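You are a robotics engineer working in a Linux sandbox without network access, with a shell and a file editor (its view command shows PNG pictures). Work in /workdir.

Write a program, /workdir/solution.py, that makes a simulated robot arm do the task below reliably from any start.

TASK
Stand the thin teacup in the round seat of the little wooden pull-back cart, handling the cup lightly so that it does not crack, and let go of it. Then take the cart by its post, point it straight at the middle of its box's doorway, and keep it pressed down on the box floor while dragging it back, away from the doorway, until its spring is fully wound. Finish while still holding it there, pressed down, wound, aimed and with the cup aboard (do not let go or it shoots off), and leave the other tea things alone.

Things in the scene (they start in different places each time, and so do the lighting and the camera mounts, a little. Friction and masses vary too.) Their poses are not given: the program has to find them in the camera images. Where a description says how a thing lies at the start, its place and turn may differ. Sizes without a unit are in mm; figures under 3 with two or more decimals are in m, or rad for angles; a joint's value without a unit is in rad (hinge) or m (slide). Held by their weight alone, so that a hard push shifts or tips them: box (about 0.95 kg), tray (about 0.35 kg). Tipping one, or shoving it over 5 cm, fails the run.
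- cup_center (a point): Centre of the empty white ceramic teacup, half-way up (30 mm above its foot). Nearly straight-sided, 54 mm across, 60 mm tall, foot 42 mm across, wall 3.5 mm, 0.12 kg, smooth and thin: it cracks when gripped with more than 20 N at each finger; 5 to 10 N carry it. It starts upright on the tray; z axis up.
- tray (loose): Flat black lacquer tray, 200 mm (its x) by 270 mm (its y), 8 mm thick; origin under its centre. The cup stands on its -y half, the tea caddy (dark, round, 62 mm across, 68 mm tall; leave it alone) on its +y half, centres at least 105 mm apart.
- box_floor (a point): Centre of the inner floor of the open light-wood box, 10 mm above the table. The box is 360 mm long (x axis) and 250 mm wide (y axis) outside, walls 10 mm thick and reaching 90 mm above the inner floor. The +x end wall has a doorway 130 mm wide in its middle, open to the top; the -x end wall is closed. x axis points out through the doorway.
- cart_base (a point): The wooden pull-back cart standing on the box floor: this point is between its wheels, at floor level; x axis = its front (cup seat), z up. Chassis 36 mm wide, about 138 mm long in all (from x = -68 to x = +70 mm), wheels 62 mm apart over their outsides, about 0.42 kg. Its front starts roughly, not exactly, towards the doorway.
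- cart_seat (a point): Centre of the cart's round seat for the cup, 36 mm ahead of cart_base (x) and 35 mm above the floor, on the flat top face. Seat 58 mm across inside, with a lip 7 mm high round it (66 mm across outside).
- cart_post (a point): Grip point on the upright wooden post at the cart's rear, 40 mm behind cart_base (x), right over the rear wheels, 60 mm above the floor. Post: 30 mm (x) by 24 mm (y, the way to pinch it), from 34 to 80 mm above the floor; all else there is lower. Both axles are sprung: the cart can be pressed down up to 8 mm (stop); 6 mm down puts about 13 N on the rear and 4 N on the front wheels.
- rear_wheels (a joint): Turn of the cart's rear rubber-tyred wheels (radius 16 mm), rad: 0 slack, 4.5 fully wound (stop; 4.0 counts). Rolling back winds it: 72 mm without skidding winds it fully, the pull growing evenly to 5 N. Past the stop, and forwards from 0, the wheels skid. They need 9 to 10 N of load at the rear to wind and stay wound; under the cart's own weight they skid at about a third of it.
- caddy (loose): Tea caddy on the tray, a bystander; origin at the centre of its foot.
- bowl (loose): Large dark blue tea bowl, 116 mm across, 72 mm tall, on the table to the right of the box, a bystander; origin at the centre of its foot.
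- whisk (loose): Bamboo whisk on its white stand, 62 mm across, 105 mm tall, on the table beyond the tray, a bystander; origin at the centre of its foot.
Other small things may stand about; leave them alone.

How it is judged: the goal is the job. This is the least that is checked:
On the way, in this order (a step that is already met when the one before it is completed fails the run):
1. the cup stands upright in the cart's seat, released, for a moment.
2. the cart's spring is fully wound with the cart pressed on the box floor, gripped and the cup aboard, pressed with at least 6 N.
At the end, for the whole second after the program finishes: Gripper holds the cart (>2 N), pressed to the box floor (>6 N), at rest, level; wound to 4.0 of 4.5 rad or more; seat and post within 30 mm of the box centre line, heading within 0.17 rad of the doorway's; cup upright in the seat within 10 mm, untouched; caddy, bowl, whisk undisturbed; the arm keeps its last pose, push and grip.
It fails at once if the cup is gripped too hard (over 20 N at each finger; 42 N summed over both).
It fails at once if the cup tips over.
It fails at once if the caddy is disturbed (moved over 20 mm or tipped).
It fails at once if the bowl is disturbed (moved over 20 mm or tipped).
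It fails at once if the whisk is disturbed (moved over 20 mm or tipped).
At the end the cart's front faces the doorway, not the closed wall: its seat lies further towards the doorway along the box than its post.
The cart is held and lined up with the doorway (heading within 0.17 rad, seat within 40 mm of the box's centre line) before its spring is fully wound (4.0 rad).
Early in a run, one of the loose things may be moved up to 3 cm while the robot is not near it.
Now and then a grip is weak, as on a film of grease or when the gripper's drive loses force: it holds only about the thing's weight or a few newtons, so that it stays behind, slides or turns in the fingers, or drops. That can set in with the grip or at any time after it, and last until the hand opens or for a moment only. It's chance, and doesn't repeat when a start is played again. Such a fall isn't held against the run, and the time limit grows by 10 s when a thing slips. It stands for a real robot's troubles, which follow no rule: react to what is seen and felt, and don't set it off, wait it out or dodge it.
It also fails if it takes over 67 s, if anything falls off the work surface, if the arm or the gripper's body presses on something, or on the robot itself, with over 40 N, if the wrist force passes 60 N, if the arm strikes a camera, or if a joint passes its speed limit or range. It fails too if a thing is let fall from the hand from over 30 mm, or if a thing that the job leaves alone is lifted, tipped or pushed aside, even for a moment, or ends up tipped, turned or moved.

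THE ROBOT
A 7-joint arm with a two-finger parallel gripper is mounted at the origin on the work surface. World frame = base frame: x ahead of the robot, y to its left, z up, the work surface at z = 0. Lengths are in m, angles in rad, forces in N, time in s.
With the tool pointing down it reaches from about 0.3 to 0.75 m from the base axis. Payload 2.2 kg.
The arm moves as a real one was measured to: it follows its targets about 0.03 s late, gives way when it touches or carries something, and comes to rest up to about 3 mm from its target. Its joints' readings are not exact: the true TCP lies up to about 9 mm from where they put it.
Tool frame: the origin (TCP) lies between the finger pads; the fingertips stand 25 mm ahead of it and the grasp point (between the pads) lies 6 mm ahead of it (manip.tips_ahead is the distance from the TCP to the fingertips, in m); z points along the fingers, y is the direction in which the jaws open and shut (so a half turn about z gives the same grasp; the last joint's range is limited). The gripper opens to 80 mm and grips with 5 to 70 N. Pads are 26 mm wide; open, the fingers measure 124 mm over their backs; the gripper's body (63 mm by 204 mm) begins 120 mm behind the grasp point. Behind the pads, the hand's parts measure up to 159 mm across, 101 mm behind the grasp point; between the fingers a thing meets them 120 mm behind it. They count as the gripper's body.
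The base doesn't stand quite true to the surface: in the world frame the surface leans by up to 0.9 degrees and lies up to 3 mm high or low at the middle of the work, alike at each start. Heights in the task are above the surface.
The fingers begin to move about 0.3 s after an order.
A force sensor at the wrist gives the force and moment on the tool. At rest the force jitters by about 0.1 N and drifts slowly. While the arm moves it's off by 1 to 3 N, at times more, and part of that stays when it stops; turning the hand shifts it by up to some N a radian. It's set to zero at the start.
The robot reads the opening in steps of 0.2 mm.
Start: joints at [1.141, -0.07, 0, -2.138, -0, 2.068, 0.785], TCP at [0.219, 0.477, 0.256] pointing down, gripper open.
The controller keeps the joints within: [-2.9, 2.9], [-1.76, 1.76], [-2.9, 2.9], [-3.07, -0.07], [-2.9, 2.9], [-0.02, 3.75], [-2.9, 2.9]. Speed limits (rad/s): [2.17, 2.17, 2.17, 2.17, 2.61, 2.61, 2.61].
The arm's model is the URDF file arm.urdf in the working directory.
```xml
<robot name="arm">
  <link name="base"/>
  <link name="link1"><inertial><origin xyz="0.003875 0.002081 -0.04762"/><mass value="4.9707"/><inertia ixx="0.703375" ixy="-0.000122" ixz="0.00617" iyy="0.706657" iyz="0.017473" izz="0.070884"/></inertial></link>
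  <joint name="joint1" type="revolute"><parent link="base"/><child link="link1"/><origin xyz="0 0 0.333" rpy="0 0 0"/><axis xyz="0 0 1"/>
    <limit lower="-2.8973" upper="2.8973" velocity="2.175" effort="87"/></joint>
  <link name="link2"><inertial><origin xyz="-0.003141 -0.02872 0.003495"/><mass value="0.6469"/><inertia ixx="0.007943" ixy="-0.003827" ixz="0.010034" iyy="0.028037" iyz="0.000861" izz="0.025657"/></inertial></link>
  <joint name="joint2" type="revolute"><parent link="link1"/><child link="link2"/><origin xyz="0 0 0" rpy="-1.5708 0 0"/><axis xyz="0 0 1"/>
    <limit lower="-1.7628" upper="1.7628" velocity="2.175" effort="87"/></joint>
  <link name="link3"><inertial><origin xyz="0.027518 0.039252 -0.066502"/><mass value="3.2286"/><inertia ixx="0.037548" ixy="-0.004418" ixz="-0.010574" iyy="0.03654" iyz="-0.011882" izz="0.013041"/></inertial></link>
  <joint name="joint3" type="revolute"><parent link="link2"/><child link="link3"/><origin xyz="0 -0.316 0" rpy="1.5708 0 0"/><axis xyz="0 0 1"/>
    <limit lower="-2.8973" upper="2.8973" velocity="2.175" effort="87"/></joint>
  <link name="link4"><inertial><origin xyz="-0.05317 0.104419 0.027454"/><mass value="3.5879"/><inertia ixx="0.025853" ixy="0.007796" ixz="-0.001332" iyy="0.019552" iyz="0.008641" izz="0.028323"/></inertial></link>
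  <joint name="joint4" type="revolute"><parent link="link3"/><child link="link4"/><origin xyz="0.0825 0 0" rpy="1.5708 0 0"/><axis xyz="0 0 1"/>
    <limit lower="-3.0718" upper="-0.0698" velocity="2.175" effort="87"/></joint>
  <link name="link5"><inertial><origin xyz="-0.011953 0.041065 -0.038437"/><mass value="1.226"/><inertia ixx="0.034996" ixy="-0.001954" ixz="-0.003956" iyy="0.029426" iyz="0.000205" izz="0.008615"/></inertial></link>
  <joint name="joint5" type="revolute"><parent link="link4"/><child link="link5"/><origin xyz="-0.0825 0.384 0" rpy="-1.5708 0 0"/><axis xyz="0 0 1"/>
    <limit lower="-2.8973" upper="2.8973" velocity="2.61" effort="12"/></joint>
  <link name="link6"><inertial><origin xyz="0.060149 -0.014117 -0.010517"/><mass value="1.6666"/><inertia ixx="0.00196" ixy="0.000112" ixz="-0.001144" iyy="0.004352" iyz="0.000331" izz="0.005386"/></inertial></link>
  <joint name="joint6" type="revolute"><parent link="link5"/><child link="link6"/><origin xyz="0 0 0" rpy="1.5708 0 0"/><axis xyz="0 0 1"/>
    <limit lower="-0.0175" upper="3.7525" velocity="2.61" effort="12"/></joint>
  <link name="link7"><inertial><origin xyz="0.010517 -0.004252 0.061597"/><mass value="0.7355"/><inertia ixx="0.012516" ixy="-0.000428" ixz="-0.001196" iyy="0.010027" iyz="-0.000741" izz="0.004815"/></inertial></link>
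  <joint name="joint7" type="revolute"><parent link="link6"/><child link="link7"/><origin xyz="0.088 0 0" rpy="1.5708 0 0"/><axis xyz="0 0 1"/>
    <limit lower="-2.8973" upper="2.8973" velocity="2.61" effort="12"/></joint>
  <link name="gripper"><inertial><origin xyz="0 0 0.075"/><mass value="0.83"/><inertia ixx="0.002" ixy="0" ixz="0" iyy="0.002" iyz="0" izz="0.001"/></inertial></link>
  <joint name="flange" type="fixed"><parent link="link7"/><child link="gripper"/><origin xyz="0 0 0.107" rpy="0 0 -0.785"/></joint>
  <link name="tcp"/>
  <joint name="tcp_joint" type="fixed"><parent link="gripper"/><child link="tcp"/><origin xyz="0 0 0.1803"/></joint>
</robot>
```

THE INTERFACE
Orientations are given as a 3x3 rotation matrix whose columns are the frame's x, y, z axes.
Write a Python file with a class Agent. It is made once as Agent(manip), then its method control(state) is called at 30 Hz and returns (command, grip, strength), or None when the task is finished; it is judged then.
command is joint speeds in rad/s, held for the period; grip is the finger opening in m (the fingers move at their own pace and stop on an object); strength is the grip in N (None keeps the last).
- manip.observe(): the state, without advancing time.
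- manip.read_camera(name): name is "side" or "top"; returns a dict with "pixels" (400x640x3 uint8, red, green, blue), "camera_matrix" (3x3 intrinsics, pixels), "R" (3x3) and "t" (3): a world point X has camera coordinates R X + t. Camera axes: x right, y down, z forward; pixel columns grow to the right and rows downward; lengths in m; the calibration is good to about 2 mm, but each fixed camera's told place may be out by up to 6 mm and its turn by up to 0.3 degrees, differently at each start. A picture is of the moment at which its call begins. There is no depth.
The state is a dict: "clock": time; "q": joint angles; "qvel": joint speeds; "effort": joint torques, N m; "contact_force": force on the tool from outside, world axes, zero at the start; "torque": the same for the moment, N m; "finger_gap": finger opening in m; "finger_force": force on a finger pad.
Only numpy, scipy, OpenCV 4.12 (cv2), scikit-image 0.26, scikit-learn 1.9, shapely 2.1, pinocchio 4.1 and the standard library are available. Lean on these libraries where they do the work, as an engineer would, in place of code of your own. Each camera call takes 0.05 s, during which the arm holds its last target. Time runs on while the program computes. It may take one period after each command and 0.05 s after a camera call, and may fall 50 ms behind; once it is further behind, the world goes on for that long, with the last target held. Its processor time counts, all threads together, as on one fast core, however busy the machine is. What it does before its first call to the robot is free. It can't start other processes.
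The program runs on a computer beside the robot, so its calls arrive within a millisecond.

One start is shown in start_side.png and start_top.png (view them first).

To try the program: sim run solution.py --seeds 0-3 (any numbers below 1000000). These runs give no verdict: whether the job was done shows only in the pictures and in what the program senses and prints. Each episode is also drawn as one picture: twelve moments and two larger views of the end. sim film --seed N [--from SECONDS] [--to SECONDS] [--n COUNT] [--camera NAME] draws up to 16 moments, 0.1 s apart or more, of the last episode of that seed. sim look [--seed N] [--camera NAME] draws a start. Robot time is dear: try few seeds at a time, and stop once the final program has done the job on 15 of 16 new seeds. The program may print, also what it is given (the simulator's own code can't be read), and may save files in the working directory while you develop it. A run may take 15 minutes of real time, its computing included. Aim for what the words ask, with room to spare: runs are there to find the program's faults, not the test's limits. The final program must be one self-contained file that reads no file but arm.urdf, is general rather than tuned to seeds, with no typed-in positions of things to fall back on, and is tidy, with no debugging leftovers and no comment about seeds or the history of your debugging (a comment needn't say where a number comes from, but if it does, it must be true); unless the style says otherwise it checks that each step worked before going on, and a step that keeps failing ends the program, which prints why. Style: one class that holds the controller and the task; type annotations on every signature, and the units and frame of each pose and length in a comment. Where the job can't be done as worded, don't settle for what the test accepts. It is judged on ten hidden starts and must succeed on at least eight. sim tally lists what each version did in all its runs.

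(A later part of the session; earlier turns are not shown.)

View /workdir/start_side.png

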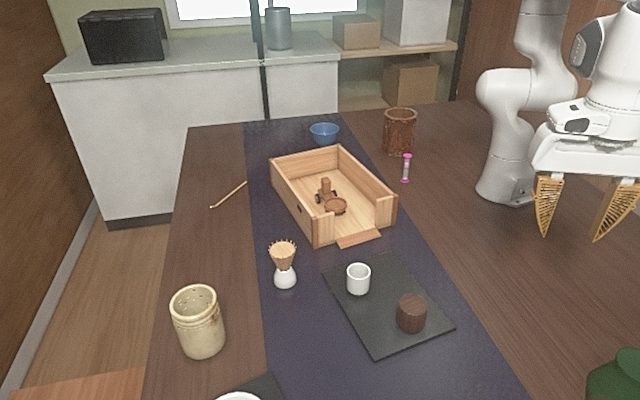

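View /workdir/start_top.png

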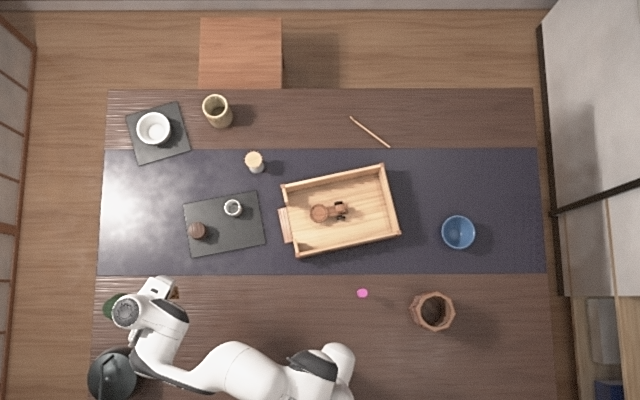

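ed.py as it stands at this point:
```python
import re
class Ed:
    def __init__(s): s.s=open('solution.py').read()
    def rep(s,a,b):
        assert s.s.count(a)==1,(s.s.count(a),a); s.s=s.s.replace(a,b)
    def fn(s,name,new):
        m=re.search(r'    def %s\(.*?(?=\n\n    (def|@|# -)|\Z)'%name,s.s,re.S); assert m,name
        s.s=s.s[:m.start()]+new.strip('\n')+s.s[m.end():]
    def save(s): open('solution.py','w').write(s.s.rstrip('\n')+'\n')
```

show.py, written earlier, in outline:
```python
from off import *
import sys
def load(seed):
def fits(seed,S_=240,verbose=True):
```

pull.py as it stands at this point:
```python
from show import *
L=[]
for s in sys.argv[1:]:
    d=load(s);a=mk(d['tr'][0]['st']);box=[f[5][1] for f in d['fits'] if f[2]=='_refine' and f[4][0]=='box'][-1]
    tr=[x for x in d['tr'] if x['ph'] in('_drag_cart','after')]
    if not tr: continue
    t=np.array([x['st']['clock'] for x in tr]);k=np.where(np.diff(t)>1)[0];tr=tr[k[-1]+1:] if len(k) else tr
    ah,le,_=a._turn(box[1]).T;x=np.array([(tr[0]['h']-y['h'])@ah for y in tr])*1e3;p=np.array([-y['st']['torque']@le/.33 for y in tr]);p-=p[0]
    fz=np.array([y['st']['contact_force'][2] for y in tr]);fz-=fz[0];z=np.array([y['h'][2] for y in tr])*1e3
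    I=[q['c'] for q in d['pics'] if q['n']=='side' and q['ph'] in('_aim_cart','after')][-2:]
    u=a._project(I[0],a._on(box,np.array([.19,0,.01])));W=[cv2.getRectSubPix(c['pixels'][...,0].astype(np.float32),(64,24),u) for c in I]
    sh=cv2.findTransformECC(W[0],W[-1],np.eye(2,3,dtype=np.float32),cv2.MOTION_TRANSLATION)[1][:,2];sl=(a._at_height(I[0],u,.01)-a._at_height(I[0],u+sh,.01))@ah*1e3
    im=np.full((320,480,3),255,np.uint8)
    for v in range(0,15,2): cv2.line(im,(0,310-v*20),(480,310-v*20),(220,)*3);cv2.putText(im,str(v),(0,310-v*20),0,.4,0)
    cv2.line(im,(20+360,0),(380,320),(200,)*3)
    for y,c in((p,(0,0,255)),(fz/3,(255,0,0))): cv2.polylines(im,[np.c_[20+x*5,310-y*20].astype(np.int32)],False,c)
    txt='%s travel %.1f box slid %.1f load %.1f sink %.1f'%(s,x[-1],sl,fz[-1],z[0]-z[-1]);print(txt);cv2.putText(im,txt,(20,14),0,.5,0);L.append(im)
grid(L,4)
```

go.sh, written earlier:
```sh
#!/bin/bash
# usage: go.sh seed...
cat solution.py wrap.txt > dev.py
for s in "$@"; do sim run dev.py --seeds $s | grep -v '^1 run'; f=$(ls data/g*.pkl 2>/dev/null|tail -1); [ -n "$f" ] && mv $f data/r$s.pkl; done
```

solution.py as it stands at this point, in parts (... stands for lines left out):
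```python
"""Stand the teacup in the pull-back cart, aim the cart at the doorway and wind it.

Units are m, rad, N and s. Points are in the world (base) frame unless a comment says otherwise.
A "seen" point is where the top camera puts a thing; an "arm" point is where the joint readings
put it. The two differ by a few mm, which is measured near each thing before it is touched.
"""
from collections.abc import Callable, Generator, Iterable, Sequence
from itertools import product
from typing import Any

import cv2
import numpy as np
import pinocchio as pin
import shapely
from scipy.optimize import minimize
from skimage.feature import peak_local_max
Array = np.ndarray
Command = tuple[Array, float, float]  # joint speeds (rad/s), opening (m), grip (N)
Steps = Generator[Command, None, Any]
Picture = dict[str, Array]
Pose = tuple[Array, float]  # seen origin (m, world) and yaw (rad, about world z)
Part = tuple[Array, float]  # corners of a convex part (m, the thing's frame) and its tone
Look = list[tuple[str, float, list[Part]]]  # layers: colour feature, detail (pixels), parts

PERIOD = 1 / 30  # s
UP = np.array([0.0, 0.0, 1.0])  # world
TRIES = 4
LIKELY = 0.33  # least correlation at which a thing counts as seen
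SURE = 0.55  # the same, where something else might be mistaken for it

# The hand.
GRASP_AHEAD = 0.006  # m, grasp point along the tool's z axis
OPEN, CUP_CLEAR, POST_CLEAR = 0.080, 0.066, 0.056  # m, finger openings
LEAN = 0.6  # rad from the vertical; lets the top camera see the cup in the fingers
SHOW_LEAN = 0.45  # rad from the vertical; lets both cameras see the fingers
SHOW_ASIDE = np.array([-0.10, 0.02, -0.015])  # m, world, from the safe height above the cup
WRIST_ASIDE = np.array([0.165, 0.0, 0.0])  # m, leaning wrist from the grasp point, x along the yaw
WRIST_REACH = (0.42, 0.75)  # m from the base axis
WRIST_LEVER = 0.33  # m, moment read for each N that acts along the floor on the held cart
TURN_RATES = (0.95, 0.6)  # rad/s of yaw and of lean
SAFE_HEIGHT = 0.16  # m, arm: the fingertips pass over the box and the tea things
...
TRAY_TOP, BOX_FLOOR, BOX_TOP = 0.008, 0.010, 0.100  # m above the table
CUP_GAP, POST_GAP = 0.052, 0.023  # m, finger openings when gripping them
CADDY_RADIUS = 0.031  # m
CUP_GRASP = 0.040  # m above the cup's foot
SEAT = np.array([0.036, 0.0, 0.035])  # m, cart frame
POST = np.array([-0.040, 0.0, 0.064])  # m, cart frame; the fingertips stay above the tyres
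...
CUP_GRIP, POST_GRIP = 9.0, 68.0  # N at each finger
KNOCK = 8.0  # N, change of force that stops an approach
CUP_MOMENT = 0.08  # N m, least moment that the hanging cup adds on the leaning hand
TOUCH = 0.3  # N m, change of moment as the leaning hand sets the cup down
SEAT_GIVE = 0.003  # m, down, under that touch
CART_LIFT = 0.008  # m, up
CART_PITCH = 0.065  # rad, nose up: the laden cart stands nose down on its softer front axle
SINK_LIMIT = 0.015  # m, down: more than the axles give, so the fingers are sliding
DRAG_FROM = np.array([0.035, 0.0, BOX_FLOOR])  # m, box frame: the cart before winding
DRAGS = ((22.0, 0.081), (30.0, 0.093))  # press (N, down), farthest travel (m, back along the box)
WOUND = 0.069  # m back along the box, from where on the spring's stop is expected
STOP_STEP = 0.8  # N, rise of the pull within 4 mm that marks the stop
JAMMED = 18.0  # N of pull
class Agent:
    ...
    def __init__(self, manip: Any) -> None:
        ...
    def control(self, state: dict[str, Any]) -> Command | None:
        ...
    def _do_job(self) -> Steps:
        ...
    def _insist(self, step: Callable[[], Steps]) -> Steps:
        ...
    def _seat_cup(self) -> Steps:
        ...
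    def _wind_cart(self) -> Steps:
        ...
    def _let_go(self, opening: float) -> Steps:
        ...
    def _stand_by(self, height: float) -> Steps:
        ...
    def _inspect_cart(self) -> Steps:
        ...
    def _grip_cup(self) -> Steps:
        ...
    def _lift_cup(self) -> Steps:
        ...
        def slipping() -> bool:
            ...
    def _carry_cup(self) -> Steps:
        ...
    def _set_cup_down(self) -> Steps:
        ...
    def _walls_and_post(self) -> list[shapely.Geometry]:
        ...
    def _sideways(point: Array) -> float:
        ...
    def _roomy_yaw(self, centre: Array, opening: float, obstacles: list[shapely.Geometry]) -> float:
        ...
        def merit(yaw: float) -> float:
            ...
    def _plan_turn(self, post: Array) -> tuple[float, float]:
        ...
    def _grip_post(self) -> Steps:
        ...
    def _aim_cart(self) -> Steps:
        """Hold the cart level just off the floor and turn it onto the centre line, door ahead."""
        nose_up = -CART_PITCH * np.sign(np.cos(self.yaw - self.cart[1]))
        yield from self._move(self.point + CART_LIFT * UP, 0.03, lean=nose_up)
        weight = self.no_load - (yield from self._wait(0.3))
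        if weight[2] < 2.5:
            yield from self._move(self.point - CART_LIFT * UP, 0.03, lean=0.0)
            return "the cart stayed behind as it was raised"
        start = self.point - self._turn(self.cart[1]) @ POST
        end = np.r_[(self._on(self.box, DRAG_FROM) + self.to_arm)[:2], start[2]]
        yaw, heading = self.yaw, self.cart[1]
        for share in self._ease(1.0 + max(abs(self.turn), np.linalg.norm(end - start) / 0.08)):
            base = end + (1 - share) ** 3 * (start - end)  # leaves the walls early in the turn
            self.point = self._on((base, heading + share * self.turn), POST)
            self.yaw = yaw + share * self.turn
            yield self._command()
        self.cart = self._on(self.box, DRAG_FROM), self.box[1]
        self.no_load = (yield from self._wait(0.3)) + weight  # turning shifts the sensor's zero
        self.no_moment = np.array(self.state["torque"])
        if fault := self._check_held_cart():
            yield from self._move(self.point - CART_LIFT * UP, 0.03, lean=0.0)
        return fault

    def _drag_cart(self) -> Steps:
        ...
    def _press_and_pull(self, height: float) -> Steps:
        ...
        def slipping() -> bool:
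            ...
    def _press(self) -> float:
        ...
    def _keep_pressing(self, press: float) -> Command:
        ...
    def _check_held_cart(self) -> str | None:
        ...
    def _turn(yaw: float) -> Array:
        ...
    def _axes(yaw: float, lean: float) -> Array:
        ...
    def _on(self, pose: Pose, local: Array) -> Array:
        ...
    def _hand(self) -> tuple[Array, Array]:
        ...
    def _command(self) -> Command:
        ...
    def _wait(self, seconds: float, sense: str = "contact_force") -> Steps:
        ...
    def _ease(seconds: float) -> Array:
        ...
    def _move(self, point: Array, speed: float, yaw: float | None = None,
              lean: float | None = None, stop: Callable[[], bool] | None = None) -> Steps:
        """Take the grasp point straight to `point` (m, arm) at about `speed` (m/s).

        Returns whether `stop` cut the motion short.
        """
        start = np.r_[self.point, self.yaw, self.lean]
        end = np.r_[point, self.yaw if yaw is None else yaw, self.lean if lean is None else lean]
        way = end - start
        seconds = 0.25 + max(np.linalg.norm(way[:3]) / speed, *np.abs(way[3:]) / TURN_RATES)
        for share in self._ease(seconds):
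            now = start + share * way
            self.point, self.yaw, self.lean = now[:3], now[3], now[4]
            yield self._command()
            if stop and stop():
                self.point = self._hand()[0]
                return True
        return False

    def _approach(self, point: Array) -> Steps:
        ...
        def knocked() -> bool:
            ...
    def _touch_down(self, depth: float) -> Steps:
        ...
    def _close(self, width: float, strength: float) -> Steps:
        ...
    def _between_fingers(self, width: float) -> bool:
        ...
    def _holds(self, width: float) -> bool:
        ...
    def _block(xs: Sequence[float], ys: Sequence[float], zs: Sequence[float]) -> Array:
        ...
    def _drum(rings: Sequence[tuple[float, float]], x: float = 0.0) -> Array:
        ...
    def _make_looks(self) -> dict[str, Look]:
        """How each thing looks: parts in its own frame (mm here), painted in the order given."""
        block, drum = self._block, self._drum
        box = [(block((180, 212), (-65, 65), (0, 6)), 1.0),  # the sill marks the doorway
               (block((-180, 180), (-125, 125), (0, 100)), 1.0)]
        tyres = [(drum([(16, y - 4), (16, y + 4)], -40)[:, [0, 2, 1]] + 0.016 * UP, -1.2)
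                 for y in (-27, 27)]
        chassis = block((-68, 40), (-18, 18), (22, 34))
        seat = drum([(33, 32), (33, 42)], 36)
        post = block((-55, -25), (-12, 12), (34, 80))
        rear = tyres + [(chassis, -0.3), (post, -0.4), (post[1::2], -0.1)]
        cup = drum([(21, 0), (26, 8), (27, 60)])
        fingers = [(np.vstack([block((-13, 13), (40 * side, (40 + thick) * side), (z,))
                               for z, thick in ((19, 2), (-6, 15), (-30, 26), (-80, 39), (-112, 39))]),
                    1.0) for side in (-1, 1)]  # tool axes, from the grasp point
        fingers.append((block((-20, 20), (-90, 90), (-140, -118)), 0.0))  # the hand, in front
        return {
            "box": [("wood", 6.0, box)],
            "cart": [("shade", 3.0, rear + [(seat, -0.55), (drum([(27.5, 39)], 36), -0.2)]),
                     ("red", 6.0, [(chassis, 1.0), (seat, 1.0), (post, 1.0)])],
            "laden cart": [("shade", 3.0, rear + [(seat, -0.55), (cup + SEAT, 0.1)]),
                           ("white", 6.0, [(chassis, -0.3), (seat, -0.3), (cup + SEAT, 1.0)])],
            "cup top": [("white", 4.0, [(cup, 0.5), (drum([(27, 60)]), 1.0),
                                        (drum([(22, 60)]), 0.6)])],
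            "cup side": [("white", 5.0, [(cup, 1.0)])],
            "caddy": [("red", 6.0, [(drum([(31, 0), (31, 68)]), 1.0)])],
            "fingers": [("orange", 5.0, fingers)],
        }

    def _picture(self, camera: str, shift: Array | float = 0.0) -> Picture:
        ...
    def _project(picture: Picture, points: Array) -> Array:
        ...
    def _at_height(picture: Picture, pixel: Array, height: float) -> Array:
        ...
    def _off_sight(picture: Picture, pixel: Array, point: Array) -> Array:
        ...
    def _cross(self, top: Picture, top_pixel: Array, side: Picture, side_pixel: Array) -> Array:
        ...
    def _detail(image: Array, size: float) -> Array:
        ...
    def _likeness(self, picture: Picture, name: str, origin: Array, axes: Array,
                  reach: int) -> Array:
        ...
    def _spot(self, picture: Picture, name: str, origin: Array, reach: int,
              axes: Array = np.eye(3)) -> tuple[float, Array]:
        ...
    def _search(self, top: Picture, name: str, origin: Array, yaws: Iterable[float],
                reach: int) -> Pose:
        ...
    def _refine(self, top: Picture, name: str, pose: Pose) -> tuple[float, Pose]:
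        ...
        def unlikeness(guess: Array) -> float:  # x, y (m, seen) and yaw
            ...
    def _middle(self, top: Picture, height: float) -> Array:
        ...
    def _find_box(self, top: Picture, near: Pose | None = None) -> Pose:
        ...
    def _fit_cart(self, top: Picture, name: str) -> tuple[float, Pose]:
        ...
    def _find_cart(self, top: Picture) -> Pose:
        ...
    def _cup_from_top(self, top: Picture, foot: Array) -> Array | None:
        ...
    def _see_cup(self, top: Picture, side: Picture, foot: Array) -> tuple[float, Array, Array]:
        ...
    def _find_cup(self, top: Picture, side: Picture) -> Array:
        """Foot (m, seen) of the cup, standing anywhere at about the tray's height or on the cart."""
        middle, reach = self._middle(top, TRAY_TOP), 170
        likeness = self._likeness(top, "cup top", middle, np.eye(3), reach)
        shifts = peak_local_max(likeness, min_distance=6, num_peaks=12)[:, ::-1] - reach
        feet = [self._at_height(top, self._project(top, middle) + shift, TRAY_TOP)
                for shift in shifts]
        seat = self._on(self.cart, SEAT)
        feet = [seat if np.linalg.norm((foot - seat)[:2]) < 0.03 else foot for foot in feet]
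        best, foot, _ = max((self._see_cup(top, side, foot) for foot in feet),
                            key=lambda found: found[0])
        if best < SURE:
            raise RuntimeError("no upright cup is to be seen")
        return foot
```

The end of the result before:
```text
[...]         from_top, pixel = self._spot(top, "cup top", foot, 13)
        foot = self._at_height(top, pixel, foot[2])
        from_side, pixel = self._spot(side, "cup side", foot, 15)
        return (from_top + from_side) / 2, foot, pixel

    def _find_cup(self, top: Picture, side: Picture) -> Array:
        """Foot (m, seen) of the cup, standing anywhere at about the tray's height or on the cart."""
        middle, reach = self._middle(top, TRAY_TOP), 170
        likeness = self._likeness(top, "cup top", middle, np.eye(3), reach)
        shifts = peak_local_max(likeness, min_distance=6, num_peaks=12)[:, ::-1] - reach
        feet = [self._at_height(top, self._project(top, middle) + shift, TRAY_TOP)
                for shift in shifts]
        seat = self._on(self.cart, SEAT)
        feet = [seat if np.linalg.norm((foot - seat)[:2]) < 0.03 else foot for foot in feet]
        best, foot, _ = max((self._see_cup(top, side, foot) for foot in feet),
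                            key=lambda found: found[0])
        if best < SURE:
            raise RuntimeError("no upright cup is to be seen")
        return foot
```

```bash
cd /workdir; python3 - <<'E'
from ed import Ed
e=Ed()
e.rep('mistaken for it\n','mistaken for it\nCUP_SURE = 0.62  # the same, for telling the cup from other pale, round things\n')
e.rep('if best < SURE','if best < CUP_SURE')
e.rep('''            self.yaw = yaw + share * self.turn
            yield self._command()
''','''            self.yaw = yaw + share * self.turn
            yield self._command()
            carried += 0.25 * (-self._press() - carried)
            if carried < 0.3 * weight[2] or not self._holds(POST_GAP):
                return "the cart slipped as it was turned"
''')
e.rep("        yaw, heading = self.yaw, self.cart[1]\n","        yaw, heading = self.yaw, self.cart[1]\n        carried = weight[2]  # N, smoothed\n")
e.rep('''        fingers = [(np.vstack([block((-13, 13), (40 * side, (40 + thick) * side), (z,))
                               for z, thick in ((19, 2), (-6, 15), (-30, 26), (-80, 39), (-112, 39))]),
                    1.0) for side in (-1, 1)]  # tool axes, from the grasp point
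''','''        wedge = ((19, 2), (-6, 15), (-30, 26), (-80, 39), (-112, 39))  # z and a finger's thickness
        fingers = [(np.vstack([block((-13, 13), (40 * side, (40 + thick) * side), (z,))
                               for z, thick in wedge]), 1.0)
                   for side in (-1, 1)]  # open; tool axes, from the grasp point
''')
e.rep('of the cup, standing anywhere at about the tray\'s height or on the cart.','of the cup, anywhere at about the tray\'s height or on the cart.')
e.rep('The two differ by a few mm, which','The two differ by a centimetre or so, which')
e.rep('which is measured near each thing before it is touched.','which is measured near each thing before contact.')
e.save()
E
cat > t8.py <<'E'
from show import *
o=[]
for s in [1,3,4,6,7,9,11]+list(range(100,108)):
    tr=[x for x in load(s)['tr'] if x['ph']=='_aim_cart'];t=np.array([x['st']['clock'] for x in tr]);k=np.where(np.diff(t)>1)[0];tr=tr[k[-1]+1:] if len(k) else tr
    f=np.array([x['st']['contact_force'][2] for x in tr]);f=f[25:]-f[17:25].mean();c=0;m=0
    for v in f: c+=.25*(v-c);m=max(m,c)
    o.append(round(float(m),1))
print('turn unload',o)
st=load(1)['tr'][0]['st'];rg=np.random.default_rng(0);lo=np.full(7,9.);hi=-lo;EV=[]
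for i in range(150):
    a=mk(dict(st));u=rg.uniform;cup=np.array([u(.34,.62),u(.14,.47),.008]);a.box=(np.array([u(.46,.66),u(-.24,-.02),0]),1.57+u(-.3,.3));a.cart=(a._on(a.box,np.array([u(-.07,.1),u(-.045,.045),.01])),u(0,6.28))
    seat=a._on(a.cart,S.SEAT);post=a._on(a.cart,S.POST);an=u(.5,2.6)
    def job():
        yield from a._move(np.r_[cup[:2],.16]+S.SHOW_ASIDE,.25,1.57,.45)
        y=a._roomy_yaw(cup,.08,[S.shapely.Point(cup[:2]+u(.09,.2)*np.r_[np.cos(an),np.sin(an)]).buffer(.031)]);g=cup+[0,0,.04]
        yield from a._move(g-.1*a._axes(y,.6)[:,2],.2,y,.6);yield from a._move(g,.08);yield from a._move(g+[0,0,.11],.2);yield from a._stand_by(.165)
        yield from a._move(np.r_[seat[:2],.165],.2,a._roomy_yaw(seat,.066,a._walls_and_post()));yield from a._move(seat+[0,0,.04],.08);yield from a._move(np.r_[seat[:2],.16],.15);yield from a._stand_by(.19)
        y,t=a._plan_turn(post);yield from a._move(post+[0,0,.085],.25,y,0);yield from a._move(post,.08);yield from a._move(a._on(a.box,np.array([0,0,.08])),.08,y+t);yield from a._move(a._on(a.box,np.array([-.1,0,.07])),.08)
    Q=[];E=0;V=0
    for c in job():
        a.state['q']=a.q_target.copy();Q.append(a.state['q']);E=max(E,np.linalg.norm(a._hand()[0]-a.point));V=max(V,np.abs(c[0]/a.model.velocityLimit).max())
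    Q=np.array(Q);lo=np.minimum(lo,Q.min(0));hi=np.maximum(hi,Q.max(0));EV.append((E,V))
    if E>.001: print(cup,a.cart,round(E,4),round(V,2))
print(lo,hi,np.max(EV,0))
E
python3 t8.py; awk 'length>100' solution.py
```

```text
turn unload [0.9, 0.9, 0.2, 0.4, 0.7, 0.9, 0.8, 0.7, 0.5, 0.4, 0.3, 0.3, 0.7, 1.0, 0.7]
[0.3896 0.2681 0.008 ] (array([ 0.4393, -0.0748,  0.01  ]), 2.966046114790072) 0.0134 0.75
[0.5484 0.4211 0.008 ] (array([0.4389, 0.0041, 0.01  ]), 2.663388728588401) 0.0112 0.75
[0.3514 0.204  0.008 ] (array([ 0.644, -0.134,  0.01 ]), 2.931400504621975) 0.0066 0.75
[0.5348 0.2045 0.008 ] (array([ 0.6543, -0.0193,  0.01  ]), 2.9889337842300527) 0.0079 0.75
[0.5393 0.4186 0.008 ] (array([ 0.5552, -0.1349,  0.01  ]), 2.4345940510817288) 0.0144 0.75
[0.4008 0.1648 0.008 ] (array([ 0.5581, -0.131 ,  0.01  ]), 2.5015472608969183) 0.0167 0.75
[0.4411 0.3304 0.008 ] (array([ 0.5567, -0.1175,  0.01  ]), 2.4322120665257687) 0.0131 0.75
[0.4229 0.3296 0.008 ] (array([ 0.4807, -0.177 ,  0.01  ]), 2.0356392400703216) 0.0041 0.75
[0.4449 0.2962 0.008 ] (array([ 0.4617, -0.1771,  0.01  ]), 2.619861300425708) 0.0165 0.75
[0.5272 0.2817 0.008 ] (array([ 0.4768, -0.1382,  0.01  ]), 2.233400902477616) 0.0089 0.75
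[0.4166 0.4495 0.008 ] (array([ 0.4712, -0.1452,  0.01  ]), 2.9162775615747365) 0.0135 0.75
[0.383  0.2145 0.008 ] (array([ 0.5298, -0.0779,  0.01  ]), 2.734564301013432) 0.0182 0.75
[0.5612 0.2934 0.008 ] (array([ 0.5637, -0.1266,  0.01  ]), 2.6089543030808873) 0.0166 0.75
[0.439  0.1439 0.008 ] (array([ 0.6058, -0.1879,  0.01  ]), 2.209425387049679) 0.0041 0.75
[0.6133 0.2604 0.008 ] (array([ 0.5033, -0.0986,  0.01  ]), 2.5700991134328706) 0.0193 0.75
[0.5804 0.3449 0.008 ] (array([ 0.5183, -0.1435,  0.01  ]), 2.0526041685876795) 0.0016 0.75
[0.4814 0.1682 0.008 ] (array([ 0.5774, -0.1004,  0.01  ]), 2.9844106405539086) 0.0122 0.75
[0.6107 0.3527 0.008 ] (array([ 0.656, -0.149,  0.01 ]), 2.866817658526798) 0.0065 0.75
[0.5197 0.2538 0.008 ] (array([ 0.6071, -0.1583,  0.01  ]), 2.407245810320385) 0.0103 0.75
[0.3514 0.2021 0.008 ] (array([ 0.4603, -0.138 ,  0.01  ]), 2.8548574221804834) 0.0149 0.75
[0.3457 0.218  0.008 ] (array([ 0.5855, -0.0848,  0.01  ]), 2.487542221131843) 0.0115 0.75
[0.5726 0.2711 0.008 ] (array([ 0.6522, -0.1363,  0.01  ]), 3.1059634328538688) 0.0057 0.75
[0.4714 0.3231 0.008 ] (array([ 0.508 , -0.0304,  0.01  ]), 2.503246488343424) 0.0111 0.75
[0.5495 0.1566 0.008 ] (array([ 0.4938, -0.2342,  0.01  ]), 2.102107907180889) 0.01 0.75
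[0.4003 0.1849 0.008 ] (array([ 0.5737, -0.2703,  0.01  ]), 2.0161336778650996) 0.0022 0.75
[0.4444 0.4314 0.008 ] (array([ 0.5305, -0.1131,  0.01  ]), 2.308904553732904) 0.009 0.75
[0.4086 0.1535 0.008 ] (array([ 0.5496, -0.0614,  0.01  ]), 2.489110985039551) 0.0121 0.75
[0.4057 0.1974 0.008 ] (array([ 0.4978, -0.1276,  0.01  ]), 2.0858724314977306) 0.0023 0.75
[0.4789 0.4037 0.008 ] (array([ 0.4586, -0.1431,  0.01  ]), 2.996641802166599) 0.0127 0.75
[0.3721 0.2986 0.008 ] (array([0.5894, 0.0579, 0.01  ]), 2.5516606618375897) 0.0043 0.75
[0.5811 0.144  0.008 ] (array([ 0.5455, -0.071 ,  0.01  ]), 2.5687223065728877) 0.0163 0.75
[-0.6101 -0.3289 -0.5213 -2.6672 -1.1447  1.3533 -2.5133] [ 1.2185  1.0059  0.1632 -0.7655  0.145   2.5981  2.2928] [0.0193 0.75  ]
```

```bash
cd /workdir; python3 - <<'E'
from ed import Ed
e=Ed()
e.rep('*np.abs(way[3:]) / TURN_RATES)','np.linalg.norm(way[3:] / TURN_RATES))')
e.save()
E
python3 t8.py | tail -4; N="200 201 202 203 204 205"; ./go.sh $N | grep -v -e 'cart weight' -e 'cup moment 0.[12]'; python3 st.py $N | grep -v pull; python3 pull.py $N
```

```text
[0.4714 0.3231 0.008 ] (array([ 0.508 , -0.0304,  0.01  ]), 2.503246488343424) 0.0011 0.75
[0.4789 0.4037 0.008 ] (array([ 0.4586, -0.1431,  0.01  ]), 2.996641802166599) 0.0046 0.75
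[0.5811 0.144  0.008 ] (array([ 0.5455, -0.071 ,  0.01  ]), 2.5687223065728877) 0.0016 0.75
[-0.6101 -0.3288 -0.4137 -2.6687 -1.1447  1.3532 -2.5127] [ 1.2188  1.0059  0.1577 -0.7655  0.1439  2.5982  2.2928] [0.0048 0.75  ]
seed 200: ran (30.76 s, 0.38 s of it while the program computed)
  peaks (forces smoothed over 0.04 s; joint_speed as a share of its limit): {'wrist_N': 22.73, 'joint_speed': 0.33}
    Done at 28.4 s: holding the cart wound, aimed and laden
seed 201: ran (38.06 s, 0.38 s of it while the program computed)
  peaks (forces smoothed over 0.04 s; joint_speed as a share of its limit): {'wrist_N': 22.8, 'joint_speed': 0.47}
    cup moment -0.052
    At 9.0 s: the cup slipped as it was lifted
    Done at 35.7 s: holding the cart wound, aimed and laden
seed 202: ran (34.45 s, 0.5 s of it while the program computed)
  peaks (forces smoothed over 0.04 s; joint_speed as a share of its limit): {'wrist_N': 23.07, 'joint_speed': 0.51}
    Done at 32.0 s: holding the cart wound, aimed and laden
seed 203: ran (10.33 s, 0.2 s of it while the program computed)
  peaks (forces smoothed over 0.04 s; joint_speed as a share of its limit): {'wrist_N': 2.15, 'joint_speed': 0.49}
    cup moment -0.043
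    At 8.9 s: the cup slipped as it was lifted
    Giving up at 8.9 s: no upright cup is to be seen
seed 204: ran (40.73 s, 0.54 s of it while the program computed)
  peaks (forces smoothed over 0.04 s; joint_speed as a share of its limit): {'wrist_N': 23.22, 'joint_speed': 0.32}
    At 25.8 s: the post slipped as the cart was pressed down
    Done at 38.3 s: holding the cart wound, aimed and laden
seed 205: ran (46.16 s, 0.54 s of it while the program computed)
  peaks (forces smoothed over 0.04 s; joint_speed as a share of its limit): {'wrist_N': 23.1, 'joint_speed': 0.53}
    At 31.3 s: the cup is not where a level, aimed cart would carry it
    Done at 43.8 s: holding the cart wound, aimed and laden
-- 200 end 29.4
  cart moved 0.7 box 1.0 cupmoved 0.2 set[2.5 2.8] set[-0.9 -0.8] ins[ 0.2 -1. ]
  grip:fin 0.74 [-1.3 -0. ] aim_:cup 0.84 [0.5 0.5] drag:cup 0.87 [ 0.3 -0.9]
  low {'car:box': 0.49, 'set:cup top': 0.55, 'ins:box': 0.51}
-- 201 end 36.7
  cart moved 1.3 box 0.9 cupmoved 0.8 cupmoved 0.8 set[-1.5  0.3] set[-1.1 -0.5] ins[-1.2 -0.4]
  grip:fin 0.66 [-1.3  2.1] aim_:cup 0.81 [0.1 0.7] drag:cup 0.83 [ 0.  -0.8]
  low {'gri:caddy': 0.32, 'set:cup top': 0.6}
-- 202 end 33.1
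  cart moved 0.7 box 0.6 cupmoved 0.5 set[-0.1 -2.6] set[-0.9  0.2] ins[-0.8  0. ]
  grip:fin 0.43 [-1.9  2.6] aim_:cup 0.86 [2.7 0.7] drag:cup 0.85 [ 2.  -0.6]
  low {'gri:fingers': 0.43}
-- 203 end 8.9
  cart moved 0.0 box 0.0 cupmoved 0.8
 
  low {}
-- 204 end 39.4
  cart moved 0.9 box 0.7 cupmoved 0.6 set[-0.2 -0.5] set[-0.1  0.4] ins[-0.5  1.9] ins[-18.5  25.4]
  grip:fin 0.60 [-0.4  2.1] aim_:cup 0.80 [1.4 0.7] grip:fin 0.57 [0.3 0. ] aim_:cup 0.82 [0.8 0.6] drag:cup 0.84 [ 0.2 -0.8]
  low {'gri:fingers': 0.57, 'set:cup top': 0.56}
-- 205 end 44.8
  cart moved 0.1 box 0.2 cupmoved 0.5 set[ 0.7 -0. ] set[-0.4  0.6] ins[-1.5 -0.2] ins[  7.6 109.1]
  grip:fin 0.24 [-0.4  2.3] aim_:cup 0.50 [-0.1  2.6] grip:fin 0.39 [-0.3  2.8] aim_:cup 0.63 [-0.   0.8] drag:cup 0.70 [-0.1 -0.7]
  low {'gri:fingers': 0.24, 'aim:cup side': 0.5}
200 travel 74.6 box slid 0.1 load 26.1 sink 14.7
201 travel 75.8 box slid -0.3 load 27.4 sink 14.2
202 travel 76.3 box slid -0.6 load 27.5 sink 15.9
204 travel 76.1 box slid 0.1 load 27.5 sink 15.0
205 travel 76.6 box slid -0.1 load 27.8 sink 15.0
```

```bash
cd /workdir; python3 -c "
from show import *
P=load(203)['pics'][-2:]+load(201)['pics'][6:8]
cv2.imwrite('pics/z2.png',np.vstack([np.hstack([p['c']['pixels'][...,::-1] for p in P[i:i+2]]) for i in(0,2)]))
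grid(fits(205,300,False)[-9:]+fits(200,300,False)[8:13]+fits(202,300,False)[-3:]+fits(107,300,False)[5:6],6)"
```

View /workdir/pics/z2.png

View /workdir/pics/z.png

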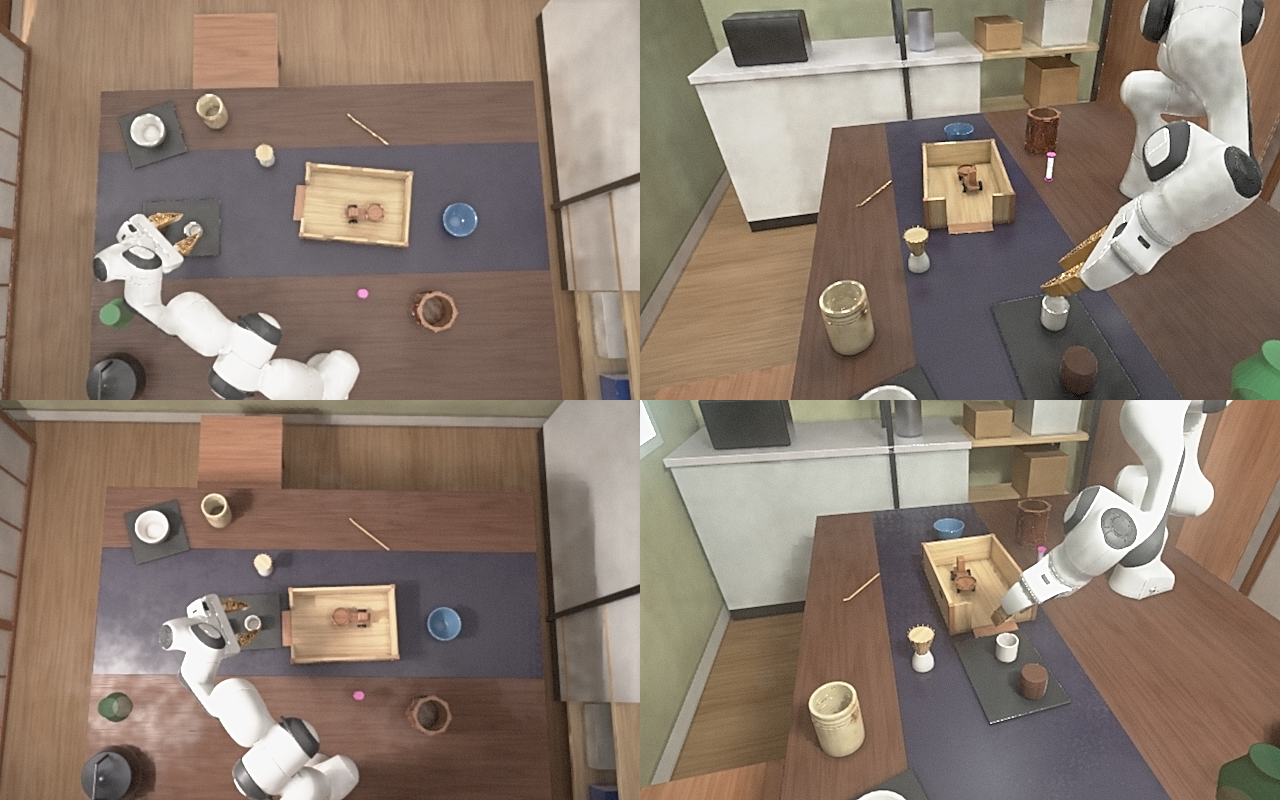

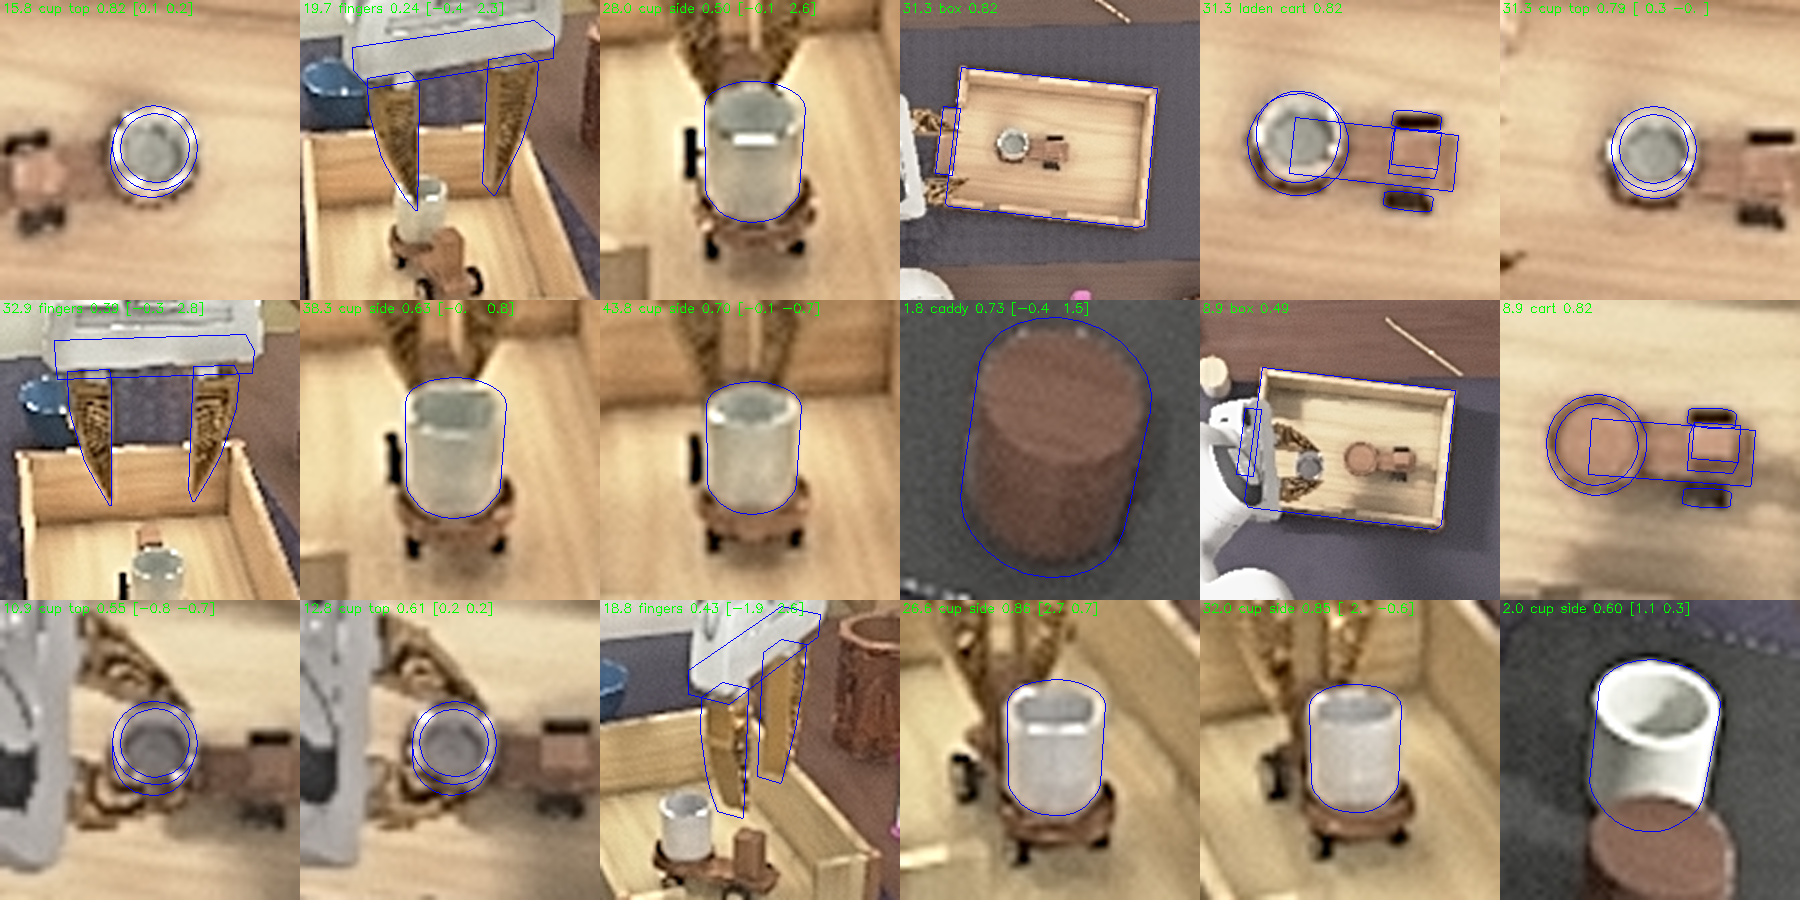

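```bash
cd /workdir; cat > t9.py <<'E'
from show import *
import collections
R=collections.defaultdict(list)
for s in [1,3,4,6,7,9]+list(range(100,108))+list(range(200,206)):
    d=load(s);a=mk(d['tr'][0]['st'])
    for t,ph,n,c,ar,r in d['fits']:
        if ar[0]!='fingers': continue
        p=pic(a,c,'top');rr,g,b=cv2.split(c['pixels'].astype(np.float32));l=.3*rr+.59*g+.11*b;lb=cv2.GaussianBlur(l,(0,0),1.2)
        for k,f in dict(a=p['orange'],b=np.clip((g-b)/(lb+30),.08,.35),c=np.clip((g-b)/(lb+30),.12,.3),d=np.clip((g-b)/(lb+80),.06,.25),e=np.clip((g-b)/(lb+10),.15,.45)).items():
            p['orange']=f;v,px=a._spot(p,*ar);R[ph[:8],ar[2] if ar[2]>6 else 0,k].append((v,*(px-r[1])))
for k in sorted(R): x=np.array(R[k]);print(k,len(x),'min %.2f mean %.2f'%(x[:,0].min(),x[:,0].mean()),x[:,1:].mean(0).round(1),np.abs(x[:,1:]).max(0).round(1))
E
python3 t9.py
```

```text
('_grip_cu', 8, 'a') 22 min 0.75 mean 0.84 [0. 0.] [0. 0.]
('_grip_cu', 8, 'b') 22 min 0.76 mean 0.83 [ 0.3 -0. ] [0.6 0.3]
('_grip_cu', 8, 'c') 22 min 0.35 mean 0.70 [ 0.  -0.2] [5.4 2.4]
('_grip_cu', 8, 'd') 22 min 0.76 mean 0.84 [ 0.2 -0. ] [0.5 0.2]
('_grip_cu', 8, 'e') 22 min 0.28 mean 0.65 [ 0.  -0.1] [5.5 2.7]
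('_grip_cu', 14, 'a') 22 min 0.55 mean 0.71 [0. 0.] [0. 0.]
('_grip_cu', 14, 'b') 22 min 0.68 mean 0.78 [-0.1  0.3] [1.2 0.9]
('_grip_cu', 14, 'c') 22 min 0.57 mean 0.76 [-0.1  0.4] [1.1 0.8]
('_grip_cu', 14, 'd') 22 min 0.67 mean 0.77 [-0.1  0.2] [1.1 0.8]
('_grip_cu', 14, 'e') 22 min 0.55 mean 0.75 [-0.1  0.4] [1.2 0.9]
('_grip_po', 0, 'a') 24 min 0.24 mean 0.55 [0. 0.] [0. 0.]
('_grip_po', 0, 'b') 24 min 0.52 mean 0.66 [0.  0.1] [1.1 1.2]
('_grip_po', 0, 'c') 24 min 0.51 mean 0.65 [0.1 0.4] [1.  1.3]
('_grip_po', 0, 'd') 24 min 0.49 mean 0.65 [0.  0.2] [0.9 1.1]
('_grip_po', 0, 'e') 24 min 0.48 mean 0.64 [0.1 0.2] [1.  1.4]
```

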